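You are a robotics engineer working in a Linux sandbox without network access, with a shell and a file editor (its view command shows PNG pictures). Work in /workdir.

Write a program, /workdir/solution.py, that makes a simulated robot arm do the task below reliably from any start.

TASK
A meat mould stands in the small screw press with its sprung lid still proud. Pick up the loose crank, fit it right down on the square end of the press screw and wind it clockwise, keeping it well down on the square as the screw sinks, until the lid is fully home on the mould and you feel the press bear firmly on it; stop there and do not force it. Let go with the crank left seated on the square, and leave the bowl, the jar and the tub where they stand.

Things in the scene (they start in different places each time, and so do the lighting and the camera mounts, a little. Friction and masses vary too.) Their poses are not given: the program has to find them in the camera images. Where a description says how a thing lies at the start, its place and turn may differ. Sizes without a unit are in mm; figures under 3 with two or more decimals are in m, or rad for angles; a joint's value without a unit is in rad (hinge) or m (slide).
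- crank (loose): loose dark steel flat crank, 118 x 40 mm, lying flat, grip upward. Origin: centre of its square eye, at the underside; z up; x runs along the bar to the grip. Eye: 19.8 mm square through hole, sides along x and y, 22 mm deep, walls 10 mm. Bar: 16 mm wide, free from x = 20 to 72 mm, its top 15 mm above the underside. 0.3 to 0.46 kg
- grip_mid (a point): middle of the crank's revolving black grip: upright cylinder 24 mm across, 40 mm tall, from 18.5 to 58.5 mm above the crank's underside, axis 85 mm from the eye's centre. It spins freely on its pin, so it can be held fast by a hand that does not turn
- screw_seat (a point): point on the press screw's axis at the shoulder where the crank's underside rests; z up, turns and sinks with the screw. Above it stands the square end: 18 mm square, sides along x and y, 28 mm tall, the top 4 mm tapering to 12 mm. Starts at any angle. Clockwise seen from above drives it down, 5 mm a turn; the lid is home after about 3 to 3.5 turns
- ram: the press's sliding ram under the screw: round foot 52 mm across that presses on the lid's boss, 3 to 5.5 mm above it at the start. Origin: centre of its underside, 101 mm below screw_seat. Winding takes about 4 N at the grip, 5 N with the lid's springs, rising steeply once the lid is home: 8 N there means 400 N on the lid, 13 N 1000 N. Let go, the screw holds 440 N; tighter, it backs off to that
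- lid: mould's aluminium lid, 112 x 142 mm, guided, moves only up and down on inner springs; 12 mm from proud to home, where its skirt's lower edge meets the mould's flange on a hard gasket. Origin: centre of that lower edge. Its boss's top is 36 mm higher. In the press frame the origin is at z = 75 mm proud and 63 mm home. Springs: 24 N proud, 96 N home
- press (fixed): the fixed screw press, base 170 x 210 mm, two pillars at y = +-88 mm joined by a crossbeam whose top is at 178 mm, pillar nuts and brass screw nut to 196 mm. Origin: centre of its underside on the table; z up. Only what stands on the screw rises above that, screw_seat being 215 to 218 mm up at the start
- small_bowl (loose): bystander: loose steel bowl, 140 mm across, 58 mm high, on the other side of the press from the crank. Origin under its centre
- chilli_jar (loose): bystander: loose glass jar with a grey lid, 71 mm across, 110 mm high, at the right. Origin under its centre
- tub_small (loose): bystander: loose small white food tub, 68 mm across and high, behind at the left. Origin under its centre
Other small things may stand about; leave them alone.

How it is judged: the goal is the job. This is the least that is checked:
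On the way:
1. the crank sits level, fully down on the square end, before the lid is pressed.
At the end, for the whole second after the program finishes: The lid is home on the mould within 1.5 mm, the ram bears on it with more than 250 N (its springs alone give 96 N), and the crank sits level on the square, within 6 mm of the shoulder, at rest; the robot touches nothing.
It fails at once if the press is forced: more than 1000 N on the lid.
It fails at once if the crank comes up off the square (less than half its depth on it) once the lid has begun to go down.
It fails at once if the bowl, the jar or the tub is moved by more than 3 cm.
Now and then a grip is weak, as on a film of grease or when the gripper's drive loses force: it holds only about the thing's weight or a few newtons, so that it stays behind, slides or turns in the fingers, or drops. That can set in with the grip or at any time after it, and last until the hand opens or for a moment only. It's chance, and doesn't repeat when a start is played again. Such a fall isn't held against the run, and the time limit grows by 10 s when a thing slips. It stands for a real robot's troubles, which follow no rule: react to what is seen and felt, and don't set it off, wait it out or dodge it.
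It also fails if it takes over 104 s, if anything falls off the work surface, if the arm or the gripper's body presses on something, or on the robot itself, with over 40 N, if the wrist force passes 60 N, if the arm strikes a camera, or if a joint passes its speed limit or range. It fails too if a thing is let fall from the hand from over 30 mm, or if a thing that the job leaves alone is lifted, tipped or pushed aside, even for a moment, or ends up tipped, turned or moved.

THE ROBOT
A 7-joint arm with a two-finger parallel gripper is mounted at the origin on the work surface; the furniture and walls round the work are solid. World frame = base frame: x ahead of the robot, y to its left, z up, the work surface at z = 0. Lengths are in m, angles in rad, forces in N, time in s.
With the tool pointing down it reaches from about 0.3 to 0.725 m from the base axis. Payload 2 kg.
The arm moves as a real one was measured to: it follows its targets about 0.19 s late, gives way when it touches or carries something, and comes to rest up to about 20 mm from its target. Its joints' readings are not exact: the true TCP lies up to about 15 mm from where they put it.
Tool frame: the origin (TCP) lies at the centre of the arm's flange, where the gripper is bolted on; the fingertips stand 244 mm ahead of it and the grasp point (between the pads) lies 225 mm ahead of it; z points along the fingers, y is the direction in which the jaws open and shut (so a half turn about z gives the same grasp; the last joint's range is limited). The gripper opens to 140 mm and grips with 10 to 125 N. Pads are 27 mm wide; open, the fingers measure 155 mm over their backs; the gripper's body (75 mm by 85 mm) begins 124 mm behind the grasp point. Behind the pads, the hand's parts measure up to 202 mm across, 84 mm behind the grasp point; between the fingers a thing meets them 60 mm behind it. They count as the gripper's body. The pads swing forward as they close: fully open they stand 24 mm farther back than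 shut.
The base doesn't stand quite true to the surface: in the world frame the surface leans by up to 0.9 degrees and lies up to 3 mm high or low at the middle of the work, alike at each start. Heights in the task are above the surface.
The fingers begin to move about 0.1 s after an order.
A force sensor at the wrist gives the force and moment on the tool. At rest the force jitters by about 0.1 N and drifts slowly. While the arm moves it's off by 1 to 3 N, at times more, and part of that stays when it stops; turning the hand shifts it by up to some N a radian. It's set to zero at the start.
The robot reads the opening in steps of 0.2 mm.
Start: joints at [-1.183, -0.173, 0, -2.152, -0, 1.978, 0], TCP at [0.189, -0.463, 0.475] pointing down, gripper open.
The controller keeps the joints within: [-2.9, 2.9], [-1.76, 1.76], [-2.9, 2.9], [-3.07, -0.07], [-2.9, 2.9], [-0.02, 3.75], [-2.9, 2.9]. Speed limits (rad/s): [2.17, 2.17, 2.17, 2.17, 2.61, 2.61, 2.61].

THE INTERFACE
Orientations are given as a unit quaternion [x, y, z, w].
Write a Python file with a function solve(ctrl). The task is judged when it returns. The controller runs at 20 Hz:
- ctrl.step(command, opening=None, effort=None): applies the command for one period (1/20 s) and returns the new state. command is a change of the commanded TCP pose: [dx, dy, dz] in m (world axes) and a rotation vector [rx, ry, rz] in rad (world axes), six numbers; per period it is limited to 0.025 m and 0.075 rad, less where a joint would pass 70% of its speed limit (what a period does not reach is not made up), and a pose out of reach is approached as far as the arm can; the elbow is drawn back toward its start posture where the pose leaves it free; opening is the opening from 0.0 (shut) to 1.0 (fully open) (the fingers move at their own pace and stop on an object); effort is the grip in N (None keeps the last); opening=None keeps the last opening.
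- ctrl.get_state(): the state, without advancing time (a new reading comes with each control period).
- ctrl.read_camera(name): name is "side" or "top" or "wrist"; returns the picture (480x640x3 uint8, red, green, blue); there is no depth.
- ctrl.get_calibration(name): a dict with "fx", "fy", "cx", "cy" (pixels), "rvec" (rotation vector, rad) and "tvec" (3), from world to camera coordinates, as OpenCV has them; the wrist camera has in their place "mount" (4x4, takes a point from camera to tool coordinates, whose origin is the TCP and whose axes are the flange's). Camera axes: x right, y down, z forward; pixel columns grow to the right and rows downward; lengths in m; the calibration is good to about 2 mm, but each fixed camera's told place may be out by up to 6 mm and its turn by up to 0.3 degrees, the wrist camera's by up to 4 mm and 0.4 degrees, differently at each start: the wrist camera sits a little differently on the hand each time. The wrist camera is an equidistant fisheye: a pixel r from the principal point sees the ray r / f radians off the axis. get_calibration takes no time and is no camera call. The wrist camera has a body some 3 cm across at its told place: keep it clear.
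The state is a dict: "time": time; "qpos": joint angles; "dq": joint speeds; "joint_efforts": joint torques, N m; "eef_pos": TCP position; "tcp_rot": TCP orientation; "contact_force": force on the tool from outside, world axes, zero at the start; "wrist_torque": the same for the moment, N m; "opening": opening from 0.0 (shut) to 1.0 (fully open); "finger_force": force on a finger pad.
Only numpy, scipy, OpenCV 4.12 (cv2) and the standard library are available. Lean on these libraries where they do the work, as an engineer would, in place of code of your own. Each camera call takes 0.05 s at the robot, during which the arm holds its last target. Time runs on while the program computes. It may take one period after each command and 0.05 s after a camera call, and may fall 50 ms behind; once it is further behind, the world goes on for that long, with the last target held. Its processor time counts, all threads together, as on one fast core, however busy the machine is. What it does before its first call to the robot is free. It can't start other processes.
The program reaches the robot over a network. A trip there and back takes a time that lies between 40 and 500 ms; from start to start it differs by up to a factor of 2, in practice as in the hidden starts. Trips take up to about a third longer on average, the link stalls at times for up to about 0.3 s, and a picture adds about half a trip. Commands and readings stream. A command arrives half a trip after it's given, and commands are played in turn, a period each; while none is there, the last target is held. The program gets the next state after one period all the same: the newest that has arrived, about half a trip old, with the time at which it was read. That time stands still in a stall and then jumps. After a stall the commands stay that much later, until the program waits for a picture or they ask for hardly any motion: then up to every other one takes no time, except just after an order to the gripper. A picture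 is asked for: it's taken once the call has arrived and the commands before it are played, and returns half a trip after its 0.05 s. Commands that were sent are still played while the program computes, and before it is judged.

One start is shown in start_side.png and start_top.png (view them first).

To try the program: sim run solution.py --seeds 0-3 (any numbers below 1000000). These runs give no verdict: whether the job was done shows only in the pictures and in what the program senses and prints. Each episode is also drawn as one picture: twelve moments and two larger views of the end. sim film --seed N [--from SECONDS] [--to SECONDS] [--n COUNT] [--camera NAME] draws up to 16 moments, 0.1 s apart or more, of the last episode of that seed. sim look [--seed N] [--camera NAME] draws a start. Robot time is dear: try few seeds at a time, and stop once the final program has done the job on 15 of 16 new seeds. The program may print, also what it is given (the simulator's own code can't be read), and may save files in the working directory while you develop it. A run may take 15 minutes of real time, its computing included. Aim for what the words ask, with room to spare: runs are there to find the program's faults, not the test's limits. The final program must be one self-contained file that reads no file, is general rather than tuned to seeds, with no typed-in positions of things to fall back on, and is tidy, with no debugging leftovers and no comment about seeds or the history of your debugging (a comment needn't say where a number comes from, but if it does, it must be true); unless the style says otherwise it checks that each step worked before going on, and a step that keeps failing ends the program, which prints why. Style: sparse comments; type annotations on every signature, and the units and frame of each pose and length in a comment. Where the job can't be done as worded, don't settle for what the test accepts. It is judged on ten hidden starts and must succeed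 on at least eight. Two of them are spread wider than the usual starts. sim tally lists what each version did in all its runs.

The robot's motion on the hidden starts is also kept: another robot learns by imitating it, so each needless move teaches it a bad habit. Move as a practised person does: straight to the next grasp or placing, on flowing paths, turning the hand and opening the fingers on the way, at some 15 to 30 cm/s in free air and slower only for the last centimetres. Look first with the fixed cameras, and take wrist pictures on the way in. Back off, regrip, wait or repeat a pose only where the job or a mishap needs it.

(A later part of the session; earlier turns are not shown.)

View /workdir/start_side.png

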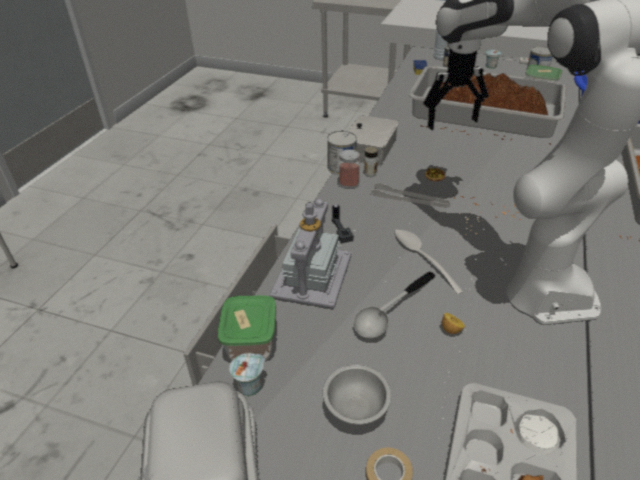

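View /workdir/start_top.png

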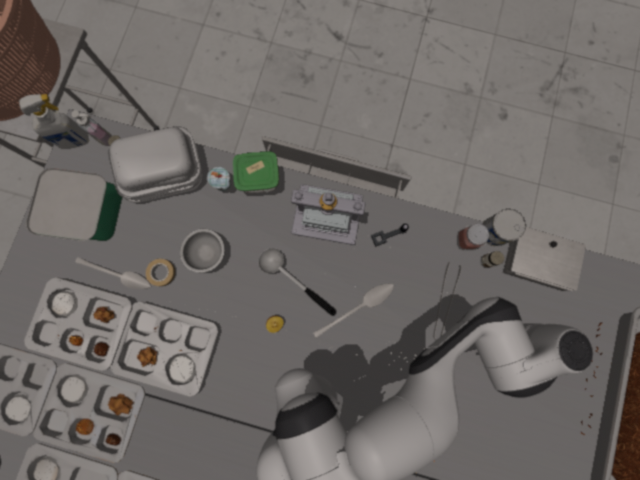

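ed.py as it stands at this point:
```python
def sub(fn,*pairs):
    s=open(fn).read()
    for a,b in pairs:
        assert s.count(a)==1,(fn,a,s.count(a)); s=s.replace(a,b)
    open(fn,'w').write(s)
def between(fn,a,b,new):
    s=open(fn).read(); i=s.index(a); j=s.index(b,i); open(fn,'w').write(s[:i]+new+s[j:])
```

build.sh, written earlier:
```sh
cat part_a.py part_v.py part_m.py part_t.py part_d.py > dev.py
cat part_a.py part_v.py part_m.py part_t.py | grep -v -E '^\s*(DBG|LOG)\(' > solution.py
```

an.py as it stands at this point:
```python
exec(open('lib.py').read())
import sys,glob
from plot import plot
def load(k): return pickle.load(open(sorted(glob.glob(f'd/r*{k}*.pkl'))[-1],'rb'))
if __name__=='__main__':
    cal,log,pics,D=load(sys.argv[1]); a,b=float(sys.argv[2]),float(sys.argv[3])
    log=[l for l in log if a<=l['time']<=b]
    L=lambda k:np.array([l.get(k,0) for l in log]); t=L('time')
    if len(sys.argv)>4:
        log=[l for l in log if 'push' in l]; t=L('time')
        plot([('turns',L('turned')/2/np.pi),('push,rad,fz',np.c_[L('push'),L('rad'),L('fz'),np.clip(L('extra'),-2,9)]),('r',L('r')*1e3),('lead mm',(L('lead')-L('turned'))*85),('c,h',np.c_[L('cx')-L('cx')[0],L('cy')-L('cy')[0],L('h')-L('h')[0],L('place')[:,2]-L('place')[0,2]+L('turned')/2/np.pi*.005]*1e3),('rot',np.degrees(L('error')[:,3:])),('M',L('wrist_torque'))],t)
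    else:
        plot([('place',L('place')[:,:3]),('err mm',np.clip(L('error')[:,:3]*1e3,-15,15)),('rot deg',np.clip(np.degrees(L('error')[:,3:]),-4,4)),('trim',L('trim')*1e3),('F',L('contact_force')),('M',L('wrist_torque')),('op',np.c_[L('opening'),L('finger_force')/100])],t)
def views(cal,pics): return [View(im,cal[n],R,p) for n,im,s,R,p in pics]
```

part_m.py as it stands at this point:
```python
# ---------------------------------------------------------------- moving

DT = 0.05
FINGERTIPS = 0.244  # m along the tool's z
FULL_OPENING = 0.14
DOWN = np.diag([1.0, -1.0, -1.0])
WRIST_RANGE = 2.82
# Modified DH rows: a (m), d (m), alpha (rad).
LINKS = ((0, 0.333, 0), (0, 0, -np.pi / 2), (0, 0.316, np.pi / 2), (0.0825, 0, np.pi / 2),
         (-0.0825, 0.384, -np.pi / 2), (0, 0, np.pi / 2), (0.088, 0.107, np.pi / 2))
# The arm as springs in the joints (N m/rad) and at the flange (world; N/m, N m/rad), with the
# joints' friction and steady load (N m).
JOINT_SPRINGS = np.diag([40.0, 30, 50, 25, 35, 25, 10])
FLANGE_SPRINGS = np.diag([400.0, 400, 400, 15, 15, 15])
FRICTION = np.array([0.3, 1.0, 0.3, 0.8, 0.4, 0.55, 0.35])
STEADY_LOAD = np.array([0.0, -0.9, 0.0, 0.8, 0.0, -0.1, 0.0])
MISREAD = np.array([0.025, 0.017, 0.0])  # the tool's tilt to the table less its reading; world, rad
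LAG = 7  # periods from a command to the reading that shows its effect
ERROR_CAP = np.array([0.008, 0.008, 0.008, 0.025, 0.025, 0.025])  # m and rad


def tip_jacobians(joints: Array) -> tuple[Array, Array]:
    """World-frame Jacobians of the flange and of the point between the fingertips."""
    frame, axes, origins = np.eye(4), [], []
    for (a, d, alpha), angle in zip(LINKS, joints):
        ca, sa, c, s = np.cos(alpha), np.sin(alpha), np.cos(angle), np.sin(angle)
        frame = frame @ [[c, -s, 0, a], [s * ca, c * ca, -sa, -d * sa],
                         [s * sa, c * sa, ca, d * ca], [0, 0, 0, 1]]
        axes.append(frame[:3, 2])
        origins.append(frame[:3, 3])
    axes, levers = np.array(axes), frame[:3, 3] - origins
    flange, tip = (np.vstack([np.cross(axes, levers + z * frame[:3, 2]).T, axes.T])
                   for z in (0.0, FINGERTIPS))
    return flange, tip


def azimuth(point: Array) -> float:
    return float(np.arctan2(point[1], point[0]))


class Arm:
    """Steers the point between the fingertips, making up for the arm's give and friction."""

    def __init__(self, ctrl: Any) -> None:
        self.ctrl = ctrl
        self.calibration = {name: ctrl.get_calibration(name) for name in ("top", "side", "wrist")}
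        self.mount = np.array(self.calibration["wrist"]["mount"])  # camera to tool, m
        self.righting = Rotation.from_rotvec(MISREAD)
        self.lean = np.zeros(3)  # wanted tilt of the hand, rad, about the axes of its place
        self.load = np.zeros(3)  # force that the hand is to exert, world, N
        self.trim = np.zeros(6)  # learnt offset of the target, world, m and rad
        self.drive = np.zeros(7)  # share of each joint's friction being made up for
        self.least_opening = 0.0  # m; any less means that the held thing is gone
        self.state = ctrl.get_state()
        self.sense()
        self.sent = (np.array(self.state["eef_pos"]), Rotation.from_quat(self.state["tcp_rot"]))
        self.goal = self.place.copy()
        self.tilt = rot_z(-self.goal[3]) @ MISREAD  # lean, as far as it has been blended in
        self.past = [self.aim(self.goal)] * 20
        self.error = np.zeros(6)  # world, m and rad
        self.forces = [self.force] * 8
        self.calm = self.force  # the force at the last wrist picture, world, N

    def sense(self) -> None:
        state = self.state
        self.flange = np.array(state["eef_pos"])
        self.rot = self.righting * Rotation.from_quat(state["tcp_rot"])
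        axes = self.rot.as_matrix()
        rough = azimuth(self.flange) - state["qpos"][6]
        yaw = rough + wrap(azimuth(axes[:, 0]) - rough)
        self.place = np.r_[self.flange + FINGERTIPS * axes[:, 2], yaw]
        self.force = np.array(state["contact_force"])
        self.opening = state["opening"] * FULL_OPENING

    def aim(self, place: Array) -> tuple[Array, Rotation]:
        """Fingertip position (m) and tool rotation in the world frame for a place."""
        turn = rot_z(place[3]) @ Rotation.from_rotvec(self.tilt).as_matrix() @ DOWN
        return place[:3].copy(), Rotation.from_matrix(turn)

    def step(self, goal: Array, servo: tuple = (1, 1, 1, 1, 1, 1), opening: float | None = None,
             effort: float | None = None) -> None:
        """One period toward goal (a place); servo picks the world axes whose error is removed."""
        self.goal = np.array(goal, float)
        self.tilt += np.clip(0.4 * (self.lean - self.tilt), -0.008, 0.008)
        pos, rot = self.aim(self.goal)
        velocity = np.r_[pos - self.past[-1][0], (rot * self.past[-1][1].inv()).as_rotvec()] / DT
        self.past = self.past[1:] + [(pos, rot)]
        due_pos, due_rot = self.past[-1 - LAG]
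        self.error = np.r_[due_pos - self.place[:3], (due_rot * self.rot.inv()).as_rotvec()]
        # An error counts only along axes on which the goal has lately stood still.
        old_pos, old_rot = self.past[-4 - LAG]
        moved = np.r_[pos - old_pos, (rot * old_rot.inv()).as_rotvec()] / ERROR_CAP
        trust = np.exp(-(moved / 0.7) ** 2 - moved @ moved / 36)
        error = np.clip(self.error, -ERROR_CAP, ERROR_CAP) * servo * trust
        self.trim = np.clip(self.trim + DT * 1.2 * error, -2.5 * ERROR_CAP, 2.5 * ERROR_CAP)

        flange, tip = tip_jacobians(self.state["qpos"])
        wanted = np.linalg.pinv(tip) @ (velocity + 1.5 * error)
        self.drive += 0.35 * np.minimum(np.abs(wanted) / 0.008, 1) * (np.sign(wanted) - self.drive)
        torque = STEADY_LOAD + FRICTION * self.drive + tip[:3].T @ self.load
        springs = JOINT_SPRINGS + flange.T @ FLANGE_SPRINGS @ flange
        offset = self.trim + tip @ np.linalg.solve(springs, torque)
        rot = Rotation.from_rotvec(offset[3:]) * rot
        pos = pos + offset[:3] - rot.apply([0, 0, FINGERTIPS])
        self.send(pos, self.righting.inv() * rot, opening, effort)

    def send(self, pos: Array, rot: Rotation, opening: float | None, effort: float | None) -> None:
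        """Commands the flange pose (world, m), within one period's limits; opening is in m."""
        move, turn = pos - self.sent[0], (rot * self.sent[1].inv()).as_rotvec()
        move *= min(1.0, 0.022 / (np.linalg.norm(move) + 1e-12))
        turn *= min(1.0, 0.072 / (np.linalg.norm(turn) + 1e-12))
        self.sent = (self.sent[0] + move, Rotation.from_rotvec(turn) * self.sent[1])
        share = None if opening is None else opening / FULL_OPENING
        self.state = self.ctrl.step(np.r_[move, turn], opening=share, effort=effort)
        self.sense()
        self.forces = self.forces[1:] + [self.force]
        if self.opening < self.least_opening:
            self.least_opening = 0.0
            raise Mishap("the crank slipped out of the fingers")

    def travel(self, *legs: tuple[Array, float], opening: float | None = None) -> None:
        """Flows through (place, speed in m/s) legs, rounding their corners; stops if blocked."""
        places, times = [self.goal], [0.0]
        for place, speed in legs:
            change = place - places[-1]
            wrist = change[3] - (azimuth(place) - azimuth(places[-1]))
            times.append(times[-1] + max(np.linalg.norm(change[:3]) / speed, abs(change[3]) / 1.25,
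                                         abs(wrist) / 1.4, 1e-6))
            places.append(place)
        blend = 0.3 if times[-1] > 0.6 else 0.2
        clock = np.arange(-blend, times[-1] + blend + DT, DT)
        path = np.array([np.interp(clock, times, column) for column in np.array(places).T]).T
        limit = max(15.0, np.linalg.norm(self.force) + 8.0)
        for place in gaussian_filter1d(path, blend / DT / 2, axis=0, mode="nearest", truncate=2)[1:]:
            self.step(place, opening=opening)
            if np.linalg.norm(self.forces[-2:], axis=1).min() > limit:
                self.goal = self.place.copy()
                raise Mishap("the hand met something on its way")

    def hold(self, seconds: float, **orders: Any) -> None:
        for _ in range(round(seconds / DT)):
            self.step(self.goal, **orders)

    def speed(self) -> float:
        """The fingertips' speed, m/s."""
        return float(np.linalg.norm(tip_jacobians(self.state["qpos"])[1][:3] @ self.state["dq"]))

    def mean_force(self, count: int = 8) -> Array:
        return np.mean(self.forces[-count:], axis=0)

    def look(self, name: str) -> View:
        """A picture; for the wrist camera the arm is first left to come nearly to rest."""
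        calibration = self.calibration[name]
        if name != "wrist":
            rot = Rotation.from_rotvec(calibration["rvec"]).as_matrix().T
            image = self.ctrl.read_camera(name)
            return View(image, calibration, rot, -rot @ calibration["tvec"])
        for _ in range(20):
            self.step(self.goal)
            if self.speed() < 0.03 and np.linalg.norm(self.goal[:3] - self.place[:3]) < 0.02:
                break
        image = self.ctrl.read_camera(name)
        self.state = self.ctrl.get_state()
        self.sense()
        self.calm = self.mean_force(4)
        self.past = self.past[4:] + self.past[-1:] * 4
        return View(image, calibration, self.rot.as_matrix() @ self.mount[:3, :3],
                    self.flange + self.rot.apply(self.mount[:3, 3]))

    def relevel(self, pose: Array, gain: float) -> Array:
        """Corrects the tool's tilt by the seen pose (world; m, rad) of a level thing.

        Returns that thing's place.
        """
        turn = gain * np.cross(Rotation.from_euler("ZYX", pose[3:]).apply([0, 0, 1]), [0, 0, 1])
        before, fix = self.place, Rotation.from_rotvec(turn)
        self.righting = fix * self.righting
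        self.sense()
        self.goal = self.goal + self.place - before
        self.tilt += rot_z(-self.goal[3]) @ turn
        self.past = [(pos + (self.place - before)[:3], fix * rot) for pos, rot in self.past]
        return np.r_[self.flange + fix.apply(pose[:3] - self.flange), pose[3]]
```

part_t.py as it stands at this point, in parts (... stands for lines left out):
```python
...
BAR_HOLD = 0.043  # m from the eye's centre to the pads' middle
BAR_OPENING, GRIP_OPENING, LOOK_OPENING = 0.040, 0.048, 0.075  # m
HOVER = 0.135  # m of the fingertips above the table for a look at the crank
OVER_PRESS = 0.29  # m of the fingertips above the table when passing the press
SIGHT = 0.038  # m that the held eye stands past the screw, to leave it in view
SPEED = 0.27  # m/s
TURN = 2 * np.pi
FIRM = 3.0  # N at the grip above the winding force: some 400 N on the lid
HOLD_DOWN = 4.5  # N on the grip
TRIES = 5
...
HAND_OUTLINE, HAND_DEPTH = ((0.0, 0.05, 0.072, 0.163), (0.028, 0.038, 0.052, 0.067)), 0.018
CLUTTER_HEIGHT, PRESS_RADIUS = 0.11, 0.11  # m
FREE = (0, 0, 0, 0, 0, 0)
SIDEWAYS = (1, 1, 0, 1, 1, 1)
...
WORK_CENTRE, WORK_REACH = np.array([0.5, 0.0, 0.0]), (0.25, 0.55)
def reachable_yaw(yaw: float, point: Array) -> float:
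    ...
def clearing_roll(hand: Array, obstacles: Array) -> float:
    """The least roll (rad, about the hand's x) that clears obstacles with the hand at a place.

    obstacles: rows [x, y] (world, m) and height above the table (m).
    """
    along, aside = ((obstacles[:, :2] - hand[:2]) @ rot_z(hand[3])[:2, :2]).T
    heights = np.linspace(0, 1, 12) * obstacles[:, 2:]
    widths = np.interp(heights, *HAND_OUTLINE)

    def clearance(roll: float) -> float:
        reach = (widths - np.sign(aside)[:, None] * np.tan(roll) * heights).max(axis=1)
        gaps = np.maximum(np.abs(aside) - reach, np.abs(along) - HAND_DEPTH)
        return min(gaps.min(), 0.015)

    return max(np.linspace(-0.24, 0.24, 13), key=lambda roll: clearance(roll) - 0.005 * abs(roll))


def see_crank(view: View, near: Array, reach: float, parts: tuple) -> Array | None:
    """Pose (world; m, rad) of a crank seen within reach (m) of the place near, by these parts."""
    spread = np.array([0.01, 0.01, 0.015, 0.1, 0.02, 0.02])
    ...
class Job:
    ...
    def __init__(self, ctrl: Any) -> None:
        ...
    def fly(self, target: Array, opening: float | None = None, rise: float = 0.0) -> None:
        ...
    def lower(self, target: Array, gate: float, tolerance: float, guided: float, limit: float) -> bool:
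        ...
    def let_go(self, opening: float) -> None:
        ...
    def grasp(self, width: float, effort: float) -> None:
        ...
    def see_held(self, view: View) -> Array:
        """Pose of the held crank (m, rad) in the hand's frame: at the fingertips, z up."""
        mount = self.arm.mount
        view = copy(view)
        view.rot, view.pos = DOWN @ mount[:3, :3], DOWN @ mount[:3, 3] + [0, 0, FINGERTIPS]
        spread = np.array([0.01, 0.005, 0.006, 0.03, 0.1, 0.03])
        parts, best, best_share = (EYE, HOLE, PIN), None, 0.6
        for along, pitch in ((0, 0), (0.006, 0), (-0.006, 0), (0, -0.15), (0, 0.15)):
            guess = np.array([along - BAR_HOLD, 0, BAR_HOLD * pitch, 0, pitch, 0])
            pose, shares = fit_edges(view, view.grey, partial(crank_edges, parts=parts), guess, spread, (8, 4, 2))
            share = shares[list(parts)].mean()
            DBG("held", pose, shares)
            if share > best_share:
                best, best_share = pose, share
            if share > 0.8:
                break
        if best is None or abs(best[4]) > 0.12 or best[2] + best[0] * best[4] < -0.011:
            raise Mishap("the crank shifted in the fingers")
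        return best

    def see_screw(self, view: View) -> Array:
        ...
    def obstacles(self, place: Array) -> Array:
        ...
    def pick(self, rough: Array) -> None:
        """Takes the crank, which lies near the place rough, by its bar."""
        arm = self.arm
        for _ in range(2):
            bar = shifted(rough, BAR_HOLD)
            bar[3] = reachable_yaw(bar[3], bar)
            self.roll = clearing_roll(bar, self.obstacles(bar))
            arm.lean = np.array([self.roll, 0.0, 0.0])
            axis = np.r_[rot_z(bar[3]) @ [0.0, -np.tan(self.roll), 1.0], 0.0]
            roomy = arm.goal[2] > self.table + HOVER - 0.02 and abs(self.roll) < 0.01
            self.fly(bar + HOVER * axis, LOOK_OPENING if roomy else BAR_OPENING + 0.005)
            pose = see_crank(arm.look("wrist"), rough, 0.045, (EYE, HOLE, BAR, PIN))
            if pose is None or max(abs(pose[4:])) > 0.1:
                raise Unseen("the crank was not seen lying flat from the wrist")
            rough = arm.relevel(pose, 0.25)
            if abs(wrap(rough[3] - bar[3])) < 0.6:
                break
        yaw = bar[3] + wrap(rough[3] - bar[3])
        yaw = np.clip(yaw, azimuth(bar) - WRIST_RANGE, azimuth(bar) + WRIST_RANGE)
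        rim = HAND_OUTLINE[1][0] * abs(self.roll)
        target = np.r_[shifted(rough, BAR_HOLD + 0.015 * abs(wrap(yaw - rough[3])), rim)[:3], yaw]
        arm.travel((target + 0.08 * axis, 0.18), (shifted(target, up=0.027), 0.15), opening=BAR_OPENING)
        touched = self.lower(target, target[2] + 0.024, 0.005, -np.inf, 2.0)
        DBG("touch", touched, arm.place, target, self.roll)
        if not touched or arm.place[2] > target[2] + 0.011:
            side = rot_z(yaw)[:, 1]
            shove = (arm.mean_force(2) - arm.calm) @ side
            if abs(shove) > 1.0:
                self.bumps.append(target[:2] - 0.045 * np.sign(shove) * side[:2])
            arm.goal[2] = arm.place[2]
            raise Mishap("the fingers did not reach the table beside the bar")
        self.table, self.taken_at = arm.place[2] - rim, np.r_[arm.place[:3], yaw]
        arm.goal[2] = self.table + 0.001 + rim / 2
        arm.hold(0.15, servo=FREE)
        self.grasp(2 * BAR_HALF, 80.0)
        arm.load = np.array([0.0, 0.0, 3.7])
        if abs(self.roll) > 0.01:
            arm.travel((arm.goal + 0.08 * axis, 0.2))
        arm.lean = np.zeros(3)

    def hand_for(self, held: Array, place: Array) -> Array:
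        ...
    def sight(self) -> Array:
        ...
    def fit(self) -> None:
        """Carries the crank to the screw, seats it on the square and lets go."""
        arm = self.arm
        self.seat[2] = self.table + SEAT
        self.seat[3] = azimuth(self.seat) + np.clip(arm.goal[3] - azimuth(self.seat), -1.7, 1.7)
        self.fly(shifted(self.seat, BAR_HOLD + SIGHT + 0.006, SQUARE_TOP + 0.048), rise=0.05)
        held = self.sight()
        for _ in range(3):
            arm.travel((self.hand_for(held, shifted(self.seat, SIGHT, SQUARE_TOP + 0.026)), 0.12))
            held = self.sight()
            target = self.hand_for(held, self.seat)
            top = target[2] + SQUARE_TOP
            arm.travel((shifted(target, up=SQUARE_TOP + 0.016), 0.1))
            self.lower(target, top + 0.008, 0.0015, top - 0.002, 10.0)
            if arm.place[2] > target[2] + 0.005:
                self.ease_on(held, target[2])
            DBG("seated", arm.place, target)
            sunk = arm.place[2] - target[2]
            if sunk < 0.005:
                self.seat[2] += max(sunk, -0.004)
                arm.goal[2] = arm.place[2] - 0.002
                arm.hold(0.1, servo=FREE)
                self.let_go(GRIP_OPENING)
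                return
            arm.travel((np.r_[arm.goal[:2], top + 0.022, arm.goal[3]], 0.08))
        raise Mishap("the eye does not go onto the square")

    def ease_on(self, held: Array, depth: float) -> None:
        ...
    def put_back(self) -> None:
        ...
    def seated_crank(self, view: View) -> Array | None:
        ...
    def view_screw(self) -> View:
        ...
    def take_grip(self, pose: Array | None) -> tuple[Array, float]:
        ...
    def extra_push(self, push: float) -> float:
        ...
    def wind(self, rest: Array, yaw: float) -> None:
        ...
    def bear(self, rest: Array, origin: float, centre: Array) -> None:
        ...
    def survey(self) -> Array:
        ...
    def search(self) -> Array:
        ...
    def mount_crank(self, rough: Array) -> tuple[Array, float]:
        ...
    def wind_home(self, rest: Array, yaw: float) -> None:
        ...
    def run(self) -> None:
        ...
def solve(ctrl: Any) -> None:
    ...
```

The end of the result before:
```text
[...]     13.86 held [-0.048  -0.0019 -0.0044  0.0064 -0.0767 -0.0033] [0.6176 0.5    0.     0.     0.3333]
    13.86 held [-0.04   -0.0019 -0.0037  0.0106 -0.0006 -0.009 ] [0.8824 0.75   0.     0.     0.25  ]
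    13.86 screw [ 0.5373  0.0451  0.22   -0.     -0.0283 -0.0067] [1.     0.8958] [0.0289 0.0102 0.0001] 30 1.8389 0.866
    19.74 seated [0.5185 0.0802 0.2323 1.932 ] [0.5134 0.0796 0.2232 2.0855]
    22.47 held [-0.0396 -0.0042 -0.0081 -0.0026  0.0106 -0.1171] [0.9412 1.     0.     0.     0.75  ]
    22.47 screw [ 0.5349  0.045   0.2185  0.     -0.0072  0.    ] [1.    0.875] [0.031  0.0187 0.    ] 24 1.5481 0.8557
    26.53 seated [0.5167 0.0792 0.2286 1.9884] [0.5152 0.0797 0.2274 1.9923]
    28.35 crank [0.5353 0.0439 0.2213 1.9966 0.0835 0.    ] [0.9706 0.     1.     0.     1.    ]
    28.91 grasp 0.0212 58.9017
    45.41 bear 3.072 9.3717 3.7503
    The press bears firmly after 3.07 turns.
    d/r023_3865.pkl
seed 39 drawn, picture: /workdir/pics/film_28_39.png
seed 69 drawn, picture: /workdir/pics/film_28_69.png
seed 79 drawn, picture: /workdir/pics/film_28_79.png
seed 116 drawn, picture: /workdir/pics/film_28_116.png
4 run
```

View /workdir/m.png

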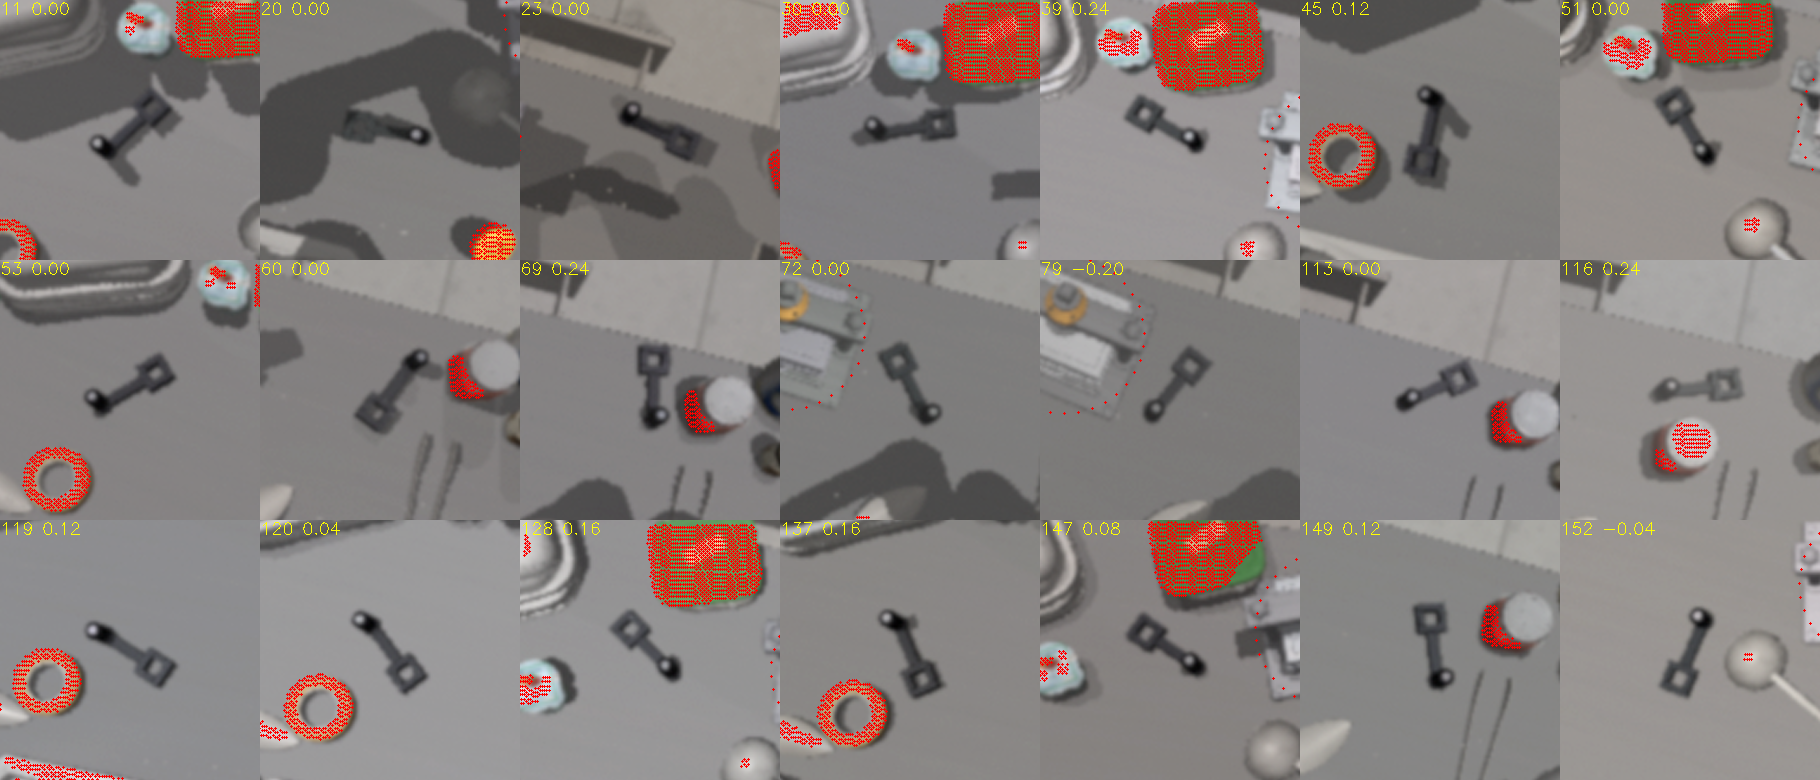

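```bash
cd /workdir; cat > a6.py <<'E'
exec(open('an.py').read().replace("__name__=='__main__'","0"))
o=[]
for k,b in ('022',12),('025',10),('024',8):
    cal,log,pics,D=load(k+'_')
    for l in log[::12]:
        if 2<l['time']<b: print(k,round(l['time'],1),l['qpos'].round(2),np.abs(l['dq']).max().round(2),(l['sent']-l['eef_pos']).round(3),l['contact_force'].round(1),l['goal'][2].round(3),l['place'][2].round(3))
for k,i in ('025',2),('024',2),('023',2),('023',4):
    cal,log,pics,D=load(k+'_'); o.append(cv2.resize(np.clip(pics[i][1][120:440,210:420,::-1]*2.,0,255).astype('u1'),None,fx=2.2,fy=2.2))
mont(o,4)
E
python3 a6.py
```

View /workdir/m.png

```text
022 2.5 [-0.91 -0.81  0.25 -2.59  0.35  1.97  0.67] 0.81 [0.028 0.09  0.01 ] [-1.2  0.6  0.7] 0.285 0.276
022 3.1 [-0.71 -0.89  0.48 -2.56  0.42  1.97  1.21] 0.95 [0.055 0.084 0.005] [0.3 0.2 0.4] 0.29 0.29
022 3.7 [-0.65 -0.67  0.79 -2.32  0.37  2.05  1.8 ] 1.05 [ 0.053  0.079 -0.008] [ 0.3 -1.   0.2] 0.27 0.289
022 4.3 [-0.84 -0.25  1.27 -2.12 -0.06  2.16  2.48] 1.33 [ 0.039  0.046 -0.056] [ 1.5  1.1 -0.6] 0.152 0.221
022 4.9 [-0.4   0.15  0.94 -2.02 -0.44  2.17  2.85] 0.88 [ 0.013  0.033 -0.035] [ 0.4 -0.5 -0.5] 0.135 0.172
022 5.5 [-0.11  0.15  0.64 -2.02 -0.42  2.2   2.86] 0.43 [ 0.017  0.031 -0.03 ] [ 0.8 -0.2  0.1] 0.135 0.16
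022 6.6 [ 0.14  0.15  0.39 -2.01 -0.39  2.24  2.87] 0.36 [ 0.025  0.032 -0.05 ] [ 0.1 -0.2  0.4] 0.11 0.158
022 7.2 [ 0.37  0.26  0.13 -2.01 -0.38  2.36  2.87] 0.34 [ 0.028  0.023 -0.068] [ 0.2 -0.1 -1. ] 0.043 0.103
022 7.8 [ 0.44  0.34  0.03 -1.99 -0.38  2.44  2.87] 0.14 [ 0.022  0.035 -0.034] [0.  0.1 0.1] 0.038 0.065
022 8.4 [ 0.48  0.36 -0.01 -1.97 -0.35  2.43  2.87] 0.04 [ 0.022  0.032 -0.033] [ 0.3 -0.2  0.4] 0.038 0.063
022 9.0 [ 0.51  0.37 -0.03 -1.95 -0.34  2.42  2.87] 0.06 [ 0.021  0.031 -0.037] [0.1 0.2 0.1] 0.034 0.063
022 9.6 [ 0.53  0.38 -0.06 -1.94 -0.34  2.42  2.87] 0.04 [ 0.02   0.029 -0.047] [ 0.2  0.2 -0.1] 0.019 0.058
022 10.2 [ 0.54  0.41 -0.07 -1.94 -0.34  2.45  2.87] 0.06 [ 0.015  0.026 -0.048] [-0.1 -0.3  0.1] 0.004 0.044
022 10.8 [ 0.56  0.44 -0.09 -1.94 -0.33  2.49  2.87] 0.07 [ 0.01   0.025 -0.048] [0.4 0.1 0.3] -0.011 0.029
022 11.4 [ 0.57  0.46 -0.11 -1.96 -0.33  2.52  2.87] 0.05 [ 0.016  0.027 -0.005] [ 0.1 -0.6 -0. ] 0.016 0.014
025 2.3 [-0.85 -0.41  0.04 -2.56 -0.14  2.37 -0.97] 1.08 [ 0.004  0.023 -0.008] [-0.2  0.3 -0.2] 0.179 0.191
025 2.9 [-0.6  -0.43 -0.13 -2.63 -0.04  2.46 -1.7 ] 1.31 [ 0.034 -0.002 -0.014] [-1.8 -0.8  0.7] 0.159 0.176
025 3.5 [-0.37 -0.27 -0.28 -2.53  0.15  2.45 -2.5 ] 1.29 [ 0.054 -0.002 -0.008] [-2.4 -0.8 -0.3] 0.14 0.153
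025 4.1 [ 0.21 -0.16 -0.8  -2.37  0.15  2.37 -2.87] 1.33 [ 0.03   0.004 -0.004] [-1.9 -0.6 -0.4] 0.135 0.141
025 5.0 [ 0.43 -0.17 -1.   -2.36  0.1   2.36 -2.88] 0.36 [ 0.03   0.011 -0.032] [-2.3 -1.  -0.2] 0.101 0.137
025 5.6 [ 1.08 -0.17 -1.62 -2.4   0.09  2.52 -2.88] 1.35 [ 0.035  0.014 -0.046] [-2.  -0.9 -0.2] 0.038 0.083
025 6.2 [ 1.33 -0.31 -1.87 -2.42 -0.1   2.6  -2.76] 0.2 [ 0.038  0.004 -0.013] [-2.  -1.4 -0.7] 0.035 0.048
025 6.8 [ 1.35 -0.35 -1.87 -2.4  -0.2   2.6  -2.68] 0.16 [ 0.037  0.006 -0.011] [-2.  -0.9 -0.7] 0.035 0.046
025 7.4 [ 1.37 -0.4  -1.88 -2.38 -0.28  2.59 -2.63] 0.14 [ 0.035  0.001 -0.014] [-2.3 -0.6 -0. ] 0.032 0.046
025 8.0 [ 1.39 -0.45 -1.9  -2.36 -0.35  2.58 -2.59] 0.12 [ 0.033  0.004 -0.021] [-1.6 -0.8 -0.2] 0.018 0.04
025 8.6 [ 1.43 -0.48 -1.95 -2.36 -0.43  2.6  -2.53] 0.14 [ 0.032  0.004 -0.022] [-1.7 -0.7 -0.4] 0.003 0.024
025 9.2 [ 1.46 -0.53 -2.   -2.36 -0.51  2.62 -2.5 ] 0.12 [ 0.033  0.003 -0.022] [-6.1 -0.7 10. ] 0.006 0.009
025 9.8 [ 1.45 -0.53 -1.98 -2.35 -0.53  2.62 -2.48] 0.03 [ 0.028  0.003 -0.008] [-1.9 -0.9 -2.6] 0.006 0.013
024 2.1 [-1.1  -0.14  0.33 -2.35 -0.    2.47  1.67] 1.85 [ 0.081  0.019 -0.016] [-1.8  0.6 -0.7] 0.151 0.17
024 2.7 [-0.98  0.13  0.43 -2.09 -0.36  2.35  2.67] 1.1 [ 0.049 -0.    -0.008] [-0.3  1.2  0.3] 0.135 0.145
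024 3.7 [-0.81  0.22  0.29 -1.99 -0.38  2.3   2.83] 0.12 [ 0.022 -0.001 -0.006] [-1.7  1.2  0.3] 0.122 0.133
024 4.3 [-0.63  0.3   0.07 -1.98 -0.37  2.4   2.86] 0.38 [ 0.021 -0.011 -0.039] [-0.8  0.4  0.2] 0.049 0.091
024 4.9 [-0.59  0.4  -0.01 -1.96 -0.36  2.49  2.86] 0.08 [ 0.024  0.003 -0.002] [-1.6  0.5  0.3] 0.041 0.044
024 5.5 [-0.52  0.42 -0.06 -1.94 -0.31  2.49  2.86] 0.11 [ 0.023  0.002 -0.001] [-1.5  0.4  0.1] 0.04 0.043
024 6.1 [-0.46  0.44 -0.13 -1.93 -0.29  2.49  2.86] 0.07 [ 0.022  0.002 -0.009] [-1.7  0.7  0.7] 0.025 0.037
024 6.7 [-0.42  0.47 -0.17 -1.93 -0.26  2.52  2.86] 0.09 [ 0.022  0.002 -0.009] [-1.4  0.7  0.2] 0.01 0.021
024 7.3 [-0.4   0.48 -0.18 -1.93 -0.25  2.53  2.86] 0.07 [0.019 0.003 0.   ] [-1.1  4.4 -1.7] 0.016 0.018
024 7.9 [-0.4   0.47 -0.19 -1.93 -0.24  2.53  2.86] 0.06 [0.012 0.019 0.057] [-1.8  0.2 -4. ] 0.073 0.021
```

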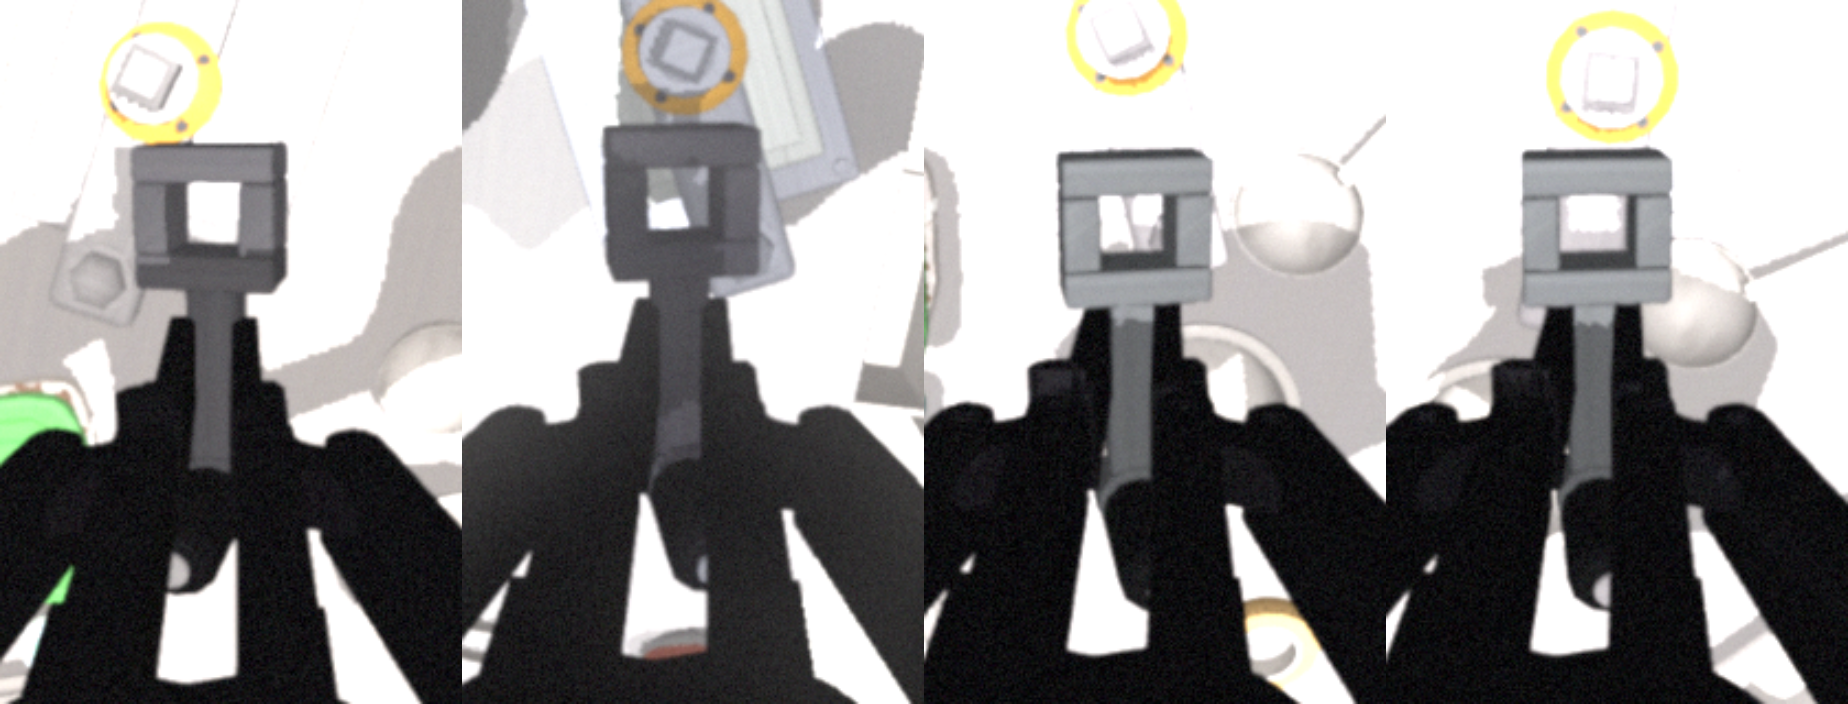

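```bash
cd /workdir; python3 - <<'E'
from ed import *
sub('part_m.py',
("""        pos, rot = self.aim(self.goal)
        velocity""","""        flange, tip = tip_jacobians(self.state["qpos"])
        pos, rot = self.aim(self.goal)
        # Yaw is given up where the last joint would run into its stop.
        ahead = np.r_[pos - self.place[:3], (rot * self.rot.inv()).as_rotvec()]
        wrist = self.state["qpos"][6] + (np.linalg.pinv(np.delete(tip, 2, axis=1), 0.02) @ ahead)[5]
        rot = Rotation.from_rotvec([0, 0, wrist - np.clip(wrist, -WRIST_RANGE, WRIST_RANGE)]) * rot
        velocity"""),
("""        flange, tip = tip_jacobians(self.state["qpos"])
        wanted""","        wanted"),
("WRIST_RANGE = 2.82","WRIST_RANGE = 2.8  # rad"),
)
sub('part_t.py',
("min(gaps.min(), 0.015)","min(gaps.min(), 0.01)"),
("np.linspace(-0.24, 0.24, 13)","np.linspace(-0.12, 0.12, 7)"),
("        arm.travel((target + 0.08 * axis","        target[:2] += 0.03 * axis[:2]\n        arm.travel((target + 0.08 * axis"),
("""        if abs(self.roll) > 0.01:
            arm.travel((arm.goal + 0.08 * axis, 0.2))
        arm.lean = np.zeros(3)
""",""),
("spread = np.array([0.01, 0.005, 0.006, 0.03, 0.1, 0.03])","spread = np.array([0.01, 0.005, 0.006, 0.03, 0.1, 0.05])"),
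("""        for along, pitch in ((0, 0), (0.006, 0), (-0.006, 0), (0, -0.15), (0, 0.15)):
            guess = np.array([along - BAR_HOLD, 0, BAR_HOLD * pitch, 0, pitch, 0])
""","""        for along, pitch in ((0, 0), (-0.006, 0), (0.006, 0), (0, -0.15), (0, 0.15)):
            roll = -0.8 * self.roll
            guess = np.array([along - BAR_HOLD, 0.008 * roll, BAR_HOLD * pitch, 0, pitch, roll])
"""),
("        self.fly(shifted(self.seat, BAR_HOLD + SIGHT + 0.006, SQUARE_TOP + 0.048), rise=0.05)","        self.fly(shifted(self.seat, BAR_HOLD + SIGHT + 0.006, SQUARE_TOP + 0.048), rise=0.05)"),
)
E
sh build.sh; sim run dev.py --seeds 69,79,39 | grep -v -E "final|done|on screw|firm "
cat > a7.py <<'E'
exec(open('an.py').read().replace("__name__=='__main__'","0"))
for f in sorted(glob.glob('d/r*.pkl'))[int(sys.argv[1]):]:
    cal,log,pics,D=pickle.load(open(f,'rb')); q=np.array([l['qpos'] for l in log]); F=np.array([l['contact_force'] for l in log]); t=np.array([l['time'] for l in log])
    tt=[x[0] for x in D if x[1]=='touch'][0]; m=t<tt-.4
    print(f,'q3 %.2f q7 %.2f'%(abs(q[:,2]).max(),abs(q[:,6]).max()),'F before touch %.1f'%np.linalg.norm(F[m],axis=1).max(),'trim',np.abs([l['trim'] for l in log]).max(0))
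E
python3 a7.py 8
```

```text
seed 69: ran (38.83 s, 0.93 s of it while the program computed)
  peaks (forces smoothed over 0.04 s; joint_speed as a share of its limit): {'wrist_N': 11.82, 'joint_speed': 0.66}
  printed:
    0.0 survey [0.55  0.004 0.2   0.   ] 0.8976 [ 0.5724 -0.4011  0.      3.0916]
    3.27 crank [ 0.5732 -0.4086  0.0121  3.0401  0.0011 -0.0072] [1.     0.75   0.9375 0.     1.    ]
    6.12 touch True [ 0.5303 -0.4017  0.0151 -3.2459] [ 0.5304 -0.4013  0.0155 -3.2431] 0.12
    6.72 grasp 0.0112 79.9841
    9.41 held [-0.047  -0.001  -0.0047 -0.0066 -0.0134 -0.079 ] [1.   1.   0.   0.   0.75]
    9.41 screw [ 0.5547  0.0067  0.2244 -0.      0.0272  0.0013] [1.     0.8958] [ 0.0232  0.0175 -0.    ] 59 1.1598 0.7893
    10.83 held [-0.0469 -0.0009 -0.0049 -0.006  -0.0138 -0.0749] [1.   1.   0.   0.   0.75]
    10.83 screw [ 0.5604  0.0051  0.2243 -0.      0.0014  0.0014] [1.    0.875] [0.0228 0.0093 0.0001] 57 1.3687 0.8298
    14.78 seated [ 0.5369 -0.0351  0.2277 -2.1222] [ 0.5363 -0.0353  0.2285 -2.1233]
    16.48 crank [ 0.5609  0.0067  0.2256 -2.0982  0.1004  0.0153] [1.     0.     0.9375 0.     1.    ]
    17.01 grasp 0.021 58.9822
    33.85 bear 3.1954 9.1962 3.5669
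    The press bears firmly after 3.20 turns.
    d/r026_2031.pkl
seed 79: ran (46.68 s, 0.77 s of it while the program computed)
  peaks (forces smoothed over 0.04 s; joint_speed as a share of its limit): {'wrist_N': 11.28, 'joint_speed': 0.44}
  printed:
    0.0 survey [ 0.568 -0.046  0.2    0.   ] 0.8788 [ 0.5327 -0.2229  0.      2.4883]
    4.33 crank [ 0.5343 -0.2247  0.0066  2.4599 -0.0106 -0.0143] [1. 1. 1. 0. 1.]
    7.33 touch True [ 0.4986 -0.2004  0.0119  2.1852] [ 0.498  -0.2016  0.0099  2.4242] -0.12
    7.99 grasp 0.0112 78.991
    11.12 held [-0.0444 -0.001  -0.0078  0.001  -0.0206  0.0787] [1. 1. 0. 0. 1.]
    11.12 screw [ 0.5753 -0.051   0.2241 -0.      0.0503  0.0058] [1.     0.9583] [ 0.0206  0.0172 -0.    ] 60 1.7432 0.6829
    12.73 held [-0.0443 -0.001  -0.0079 -0.0011 -0.0353  0.0747] [0.9412 1.     0.     0.     1.    ]
    12.73 screw [ 0.5814 -0.0512  0.2238 -0.     -0.001   0.0124] [1.     0.9167] [0.0188 0.0021 0.0001] 59 1.242 0.7675
    16.99 seated [ 0.6038 -0.0142  0.2298  1.0343] [ 0.6029 -0.0133  0.2303  1.0309]
    19.01 crank [ 0.5808 -0.053   0.2257  1.0396  0.0594 -0.0252] [0.9118 0.     1.     0.     1.    ]
    19.62 grasp 0.021 58.9453
    41.46 bear 3.5378 10.2517 4.5689
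    The press bears firmly after 3.54 turns.
    d/r027_5557.pkl
seed 39: ran (51.2 s, 0.95 s of it while the program computed)
  peaks (forces smoothed over 0.04 s; joint_speed as a share of its limit): {'wrist_N': 12.05, 'joint_speed': 0.46}
  printed:
    0.0 survey [0.548 0.004 0.2   0.   ] 0.8727 [0.6247 0.2909 0.     4.1341]
    5.17 crank [0.6324 0.2975 0.0054 4.1302 0.0131 0.0015] [1.   0.95 1.   0.   1.  ]
    8.35 touch True [ 0.6063  0.2625  0.0101 -2.1289] [ 0.6049  0.2626  0.0086 -2.153 ] 0.12
    9.13 grasp 0.0112 80.7551
    12.62 held [-0.0407 -0.0004 -0.0045  0.0041  0.0002 -0.0799] [0.9412 1.     0.     0.     0.75  ]
    12.62 screw [ 0.5514  0.0065  0.2234 -0.      0.0378  0.0021] [1.     0.9583] [ 0.0225  0.0191 -0.    ] 38 1.8503 0.8502
    14.88 held [-0.0407 -0.0004 -0.0048  0.0036 -0.0061 -0.0823] [1.     1.     0.     0.     0.8333]
    14.88 screw [ 0.5516  0.0069  0.2235 -0.      0.0078 -0.0017] [1.     0.8958] [0.0218 0.0078 0.0001] 39 1.4213 0.703
    19.32 seated [ 0.5793 -0.0248  0.2291 -0.8965] [ 0.5778 -0.0247  0.2281 -0.8937]
    21.23 crank [ 0.5531  0.0073  0.2269 -0.8959  0.0771  0.0145] [0.9412 0.     1.     0.     1.    ]
    21.82 grasp 0.021 59.0113
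    45.68 bear 3.4512 10.2111 4.3453
    The press bears firmly after 3.45 turns.
    d/r028_7413.pkl
seed 39 drawn, picture: /workdir/pics/film_31_39.png
seed 69 drawn, picture: /workdir/pics/film_31_69.png
seed 79 drawn, picture: /workdir/pics/film_31_79.png
3 run
d/r008_1105.pkl q3 0.72 q7 1.19 F before touch 2.1 trim [0.0032 0.0037 0.0005 0.0124 0.0082 0.0128]
d/r009_1098.pkl q3 0.31 q7 2.23 F before touch 1.9 trim [0.0028 0.0027 0.0015 0.0109 0.0125 0.0114]
d/r010_4475.pkl q3 0.36 q7 2.67 F before touch 3.4 trim [0.0037 0.0032 0.0012 0.0113 0.0172 0.0153]
d/r011_1999.pkl q3 0.26 q7 1.76 F before touch 2.8 trim [0.0025 0.0029 0.0015 0.011  0.0105 0.0122]
d/r012_2996.pkl q3 0.62 q7 0.45 F before touch 2.5 trim [0.0023 0.0032 0.001  0.0098 0.0073 0.0089]
d/r013_0317.pkl q3 0.31 q7 2.38 F before touch 3.9 trim [0.0027 0.0044 0.002  0.0152 0.0126 0.0094]
d/r014_1451.pkl q3 0.48 q7 1.26 F before touch 4.0 trim [0.0023 0.0032 0.0008 0.0128 0.0059 0.0094]
d/r015_8044.pkl q3 0.23 q7 2.39 F before touch 2.1 trim [0.0026 0.0025 0.0018 0.0114 0.0105 0.0116]
d/r016_5557.pkl q3 0.13 q7 2.81 F before touch 5.3 trim [0.019  0.02   0.0046 0.0174 0.0605 0.036 ]
d/r017_7778.pkl q3 0.39 q7 1.55 F before touch 3.7 trim [0.0015 0.0022 0.0016 0.0144 0.0083 0.0127]
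d/r018_2031.pkl q3 0.22 q7 2.62 F before touch 7.4 trim [0.004  0.0027 0.0018 0.0097 0.0143 0.0113]
d/r019_4494.pkl q3 0.29 q7 2.85 F before touch 1.9 trim [0.0045 0.0034 0.0012 0.0117 0.0178 0.0106]
d/r020_0755.pkl q3 0.22 q7 2.41 F before touch 3.3 trim [0.003  0.0022 0.0011 0.011  0.0102 0.0093]
d/r021_3865.pkl q3 0.32 q7 2.28 F before touch 2.9 trim [0.0044 0.0048 0.0022 0.0155 0.0187 0.0136]
d/r022_7413.pkl q3 1.37 q7 2.87 F before touch 3.1 trim [0.02   0.02   0.0099 0.0351 0.0427 0.0611]
d/r023_3865.pkl q3 0.29 q7 2.19 F before touch 3.1 trim [0.0031 0.0055 0.0026 0.0174 0.0173 0.0166]
d/r024_2031.pkl q3 0.44 q7 2.86 F before touch 2.7 trim [0.0157 0.005  0.0049 0.0165 0.0189 0.0625]
d/r025_5557.pkl q3 2.00 q7 2.88 F before touch 2.9 trim [0.02   0.0103 0.0179 0.041  0.0174 0.0625]
d/r026_2031.pkl q3 0.26 q7 2.78 F before touch 2.9 trim [0.0039 0.0025 0.0019 0.0111 0.0138 0.0087]
d/r027_5557.pkl q3 0.29 q7 2.79 F before touch 3.3 trim [0.0039 0.0029 0.0025 0.0153 0.0141 0.0093]
d/r028_7413.pkl q3 0.92 q7 2.78 F before touch 2.1 trim [0.0021 0.0052 0.0015 0.0174 0.0103 0.0104]
```

```bash
cd /workdir; cat > t11.py <<'E'
exec(open('an.py').read().replace("__name__=='__main__'","0"))
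S=[]
for f in sorted(glob.glob('d/r*.pkl'))[8:]:
    cal,log,pics,D=pickle.load(open(f,'rb')); V=views(cal,pics)
    seat=[x[3][2] for x in D if x[1]=='on screw']
    for v,p in zip(V,pics):
        for x in D:
            if x[1]=='screw' and abs(x[0]-p[2]['time'])<.011 and x[3][0]>.9: S.append((v,x[2],seat[0] if seat else np.nan))
print(len(S))
for NUT_TOP,NUT_RADIUS,COLLAR_RADIUS in (.196,.025,.0173),(.192,.0253,.0173),(.188,.0257,.0173),(.184,.026,.0173),(.184,.026,.017),(.186,.026,.0173):
    R=[]
    for v,p,z in S:
        q,sh=fit_edges(v,v.brass,screw_edges,p,np.array([.01,.01,.01,1e-4,.03,.03]),(3,2))
        c=(v.pos-q[:3]); R.append([c[0]/c[2],c[1]/c[2],q[4],-q[5],q[2]-z,sh[5],sh[6]])
    R=np.array(R); a=np.r_[R[:,0],R[:,1]]; b=np.r_[R[:,2],R[:,3]]
    print(NUT_TOP,NUT_RADIUS,COLLAR_RADIUS,'slope',np.polyfit(a,b,1),'rms tilt',b.std().round(4),'dz',np.nanmean(R[:,4]).round(4),np.nanstd(R[:,4]).round(4),R[:,5:].mean(0))
E
python3 t11.py
```

```text
37
0.196 0.025 0.0173 slope [-0.3235 -0.0018] rms tilt 0.015 dz -0.0001 0.0011 [0.9972 0.8975]
0.192 0.0253 0.0173 slope [-0.1458 -0.0016] rms tilt 0.0094 dz 0.0 0.001 [0.9972 0.9026]
0.188 0.0257 0.0173 slope [-0.0063 -0.0011] rms tilt 0.0073 dz -0.0009 0.0011 [0.9972 0.8818]
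0.184 0.026 0.0173 slope [ 0.1054 -0.001 ] rms tilt 0.0073 dz -0.0006 0.0011 [0.9966 0.8936]
0.184 0.026 0.017 slope [0.0805 0.0023] rms tilt 0.0126 dz -0.0011 0.0014 [0.9989 0.612 ]
0.186 0.026 0.0173 slope [ 0.0532 -0.0012] rms tilt 0.0085 dz -0.0026 0.0013 [0.9972 0.8041]
```

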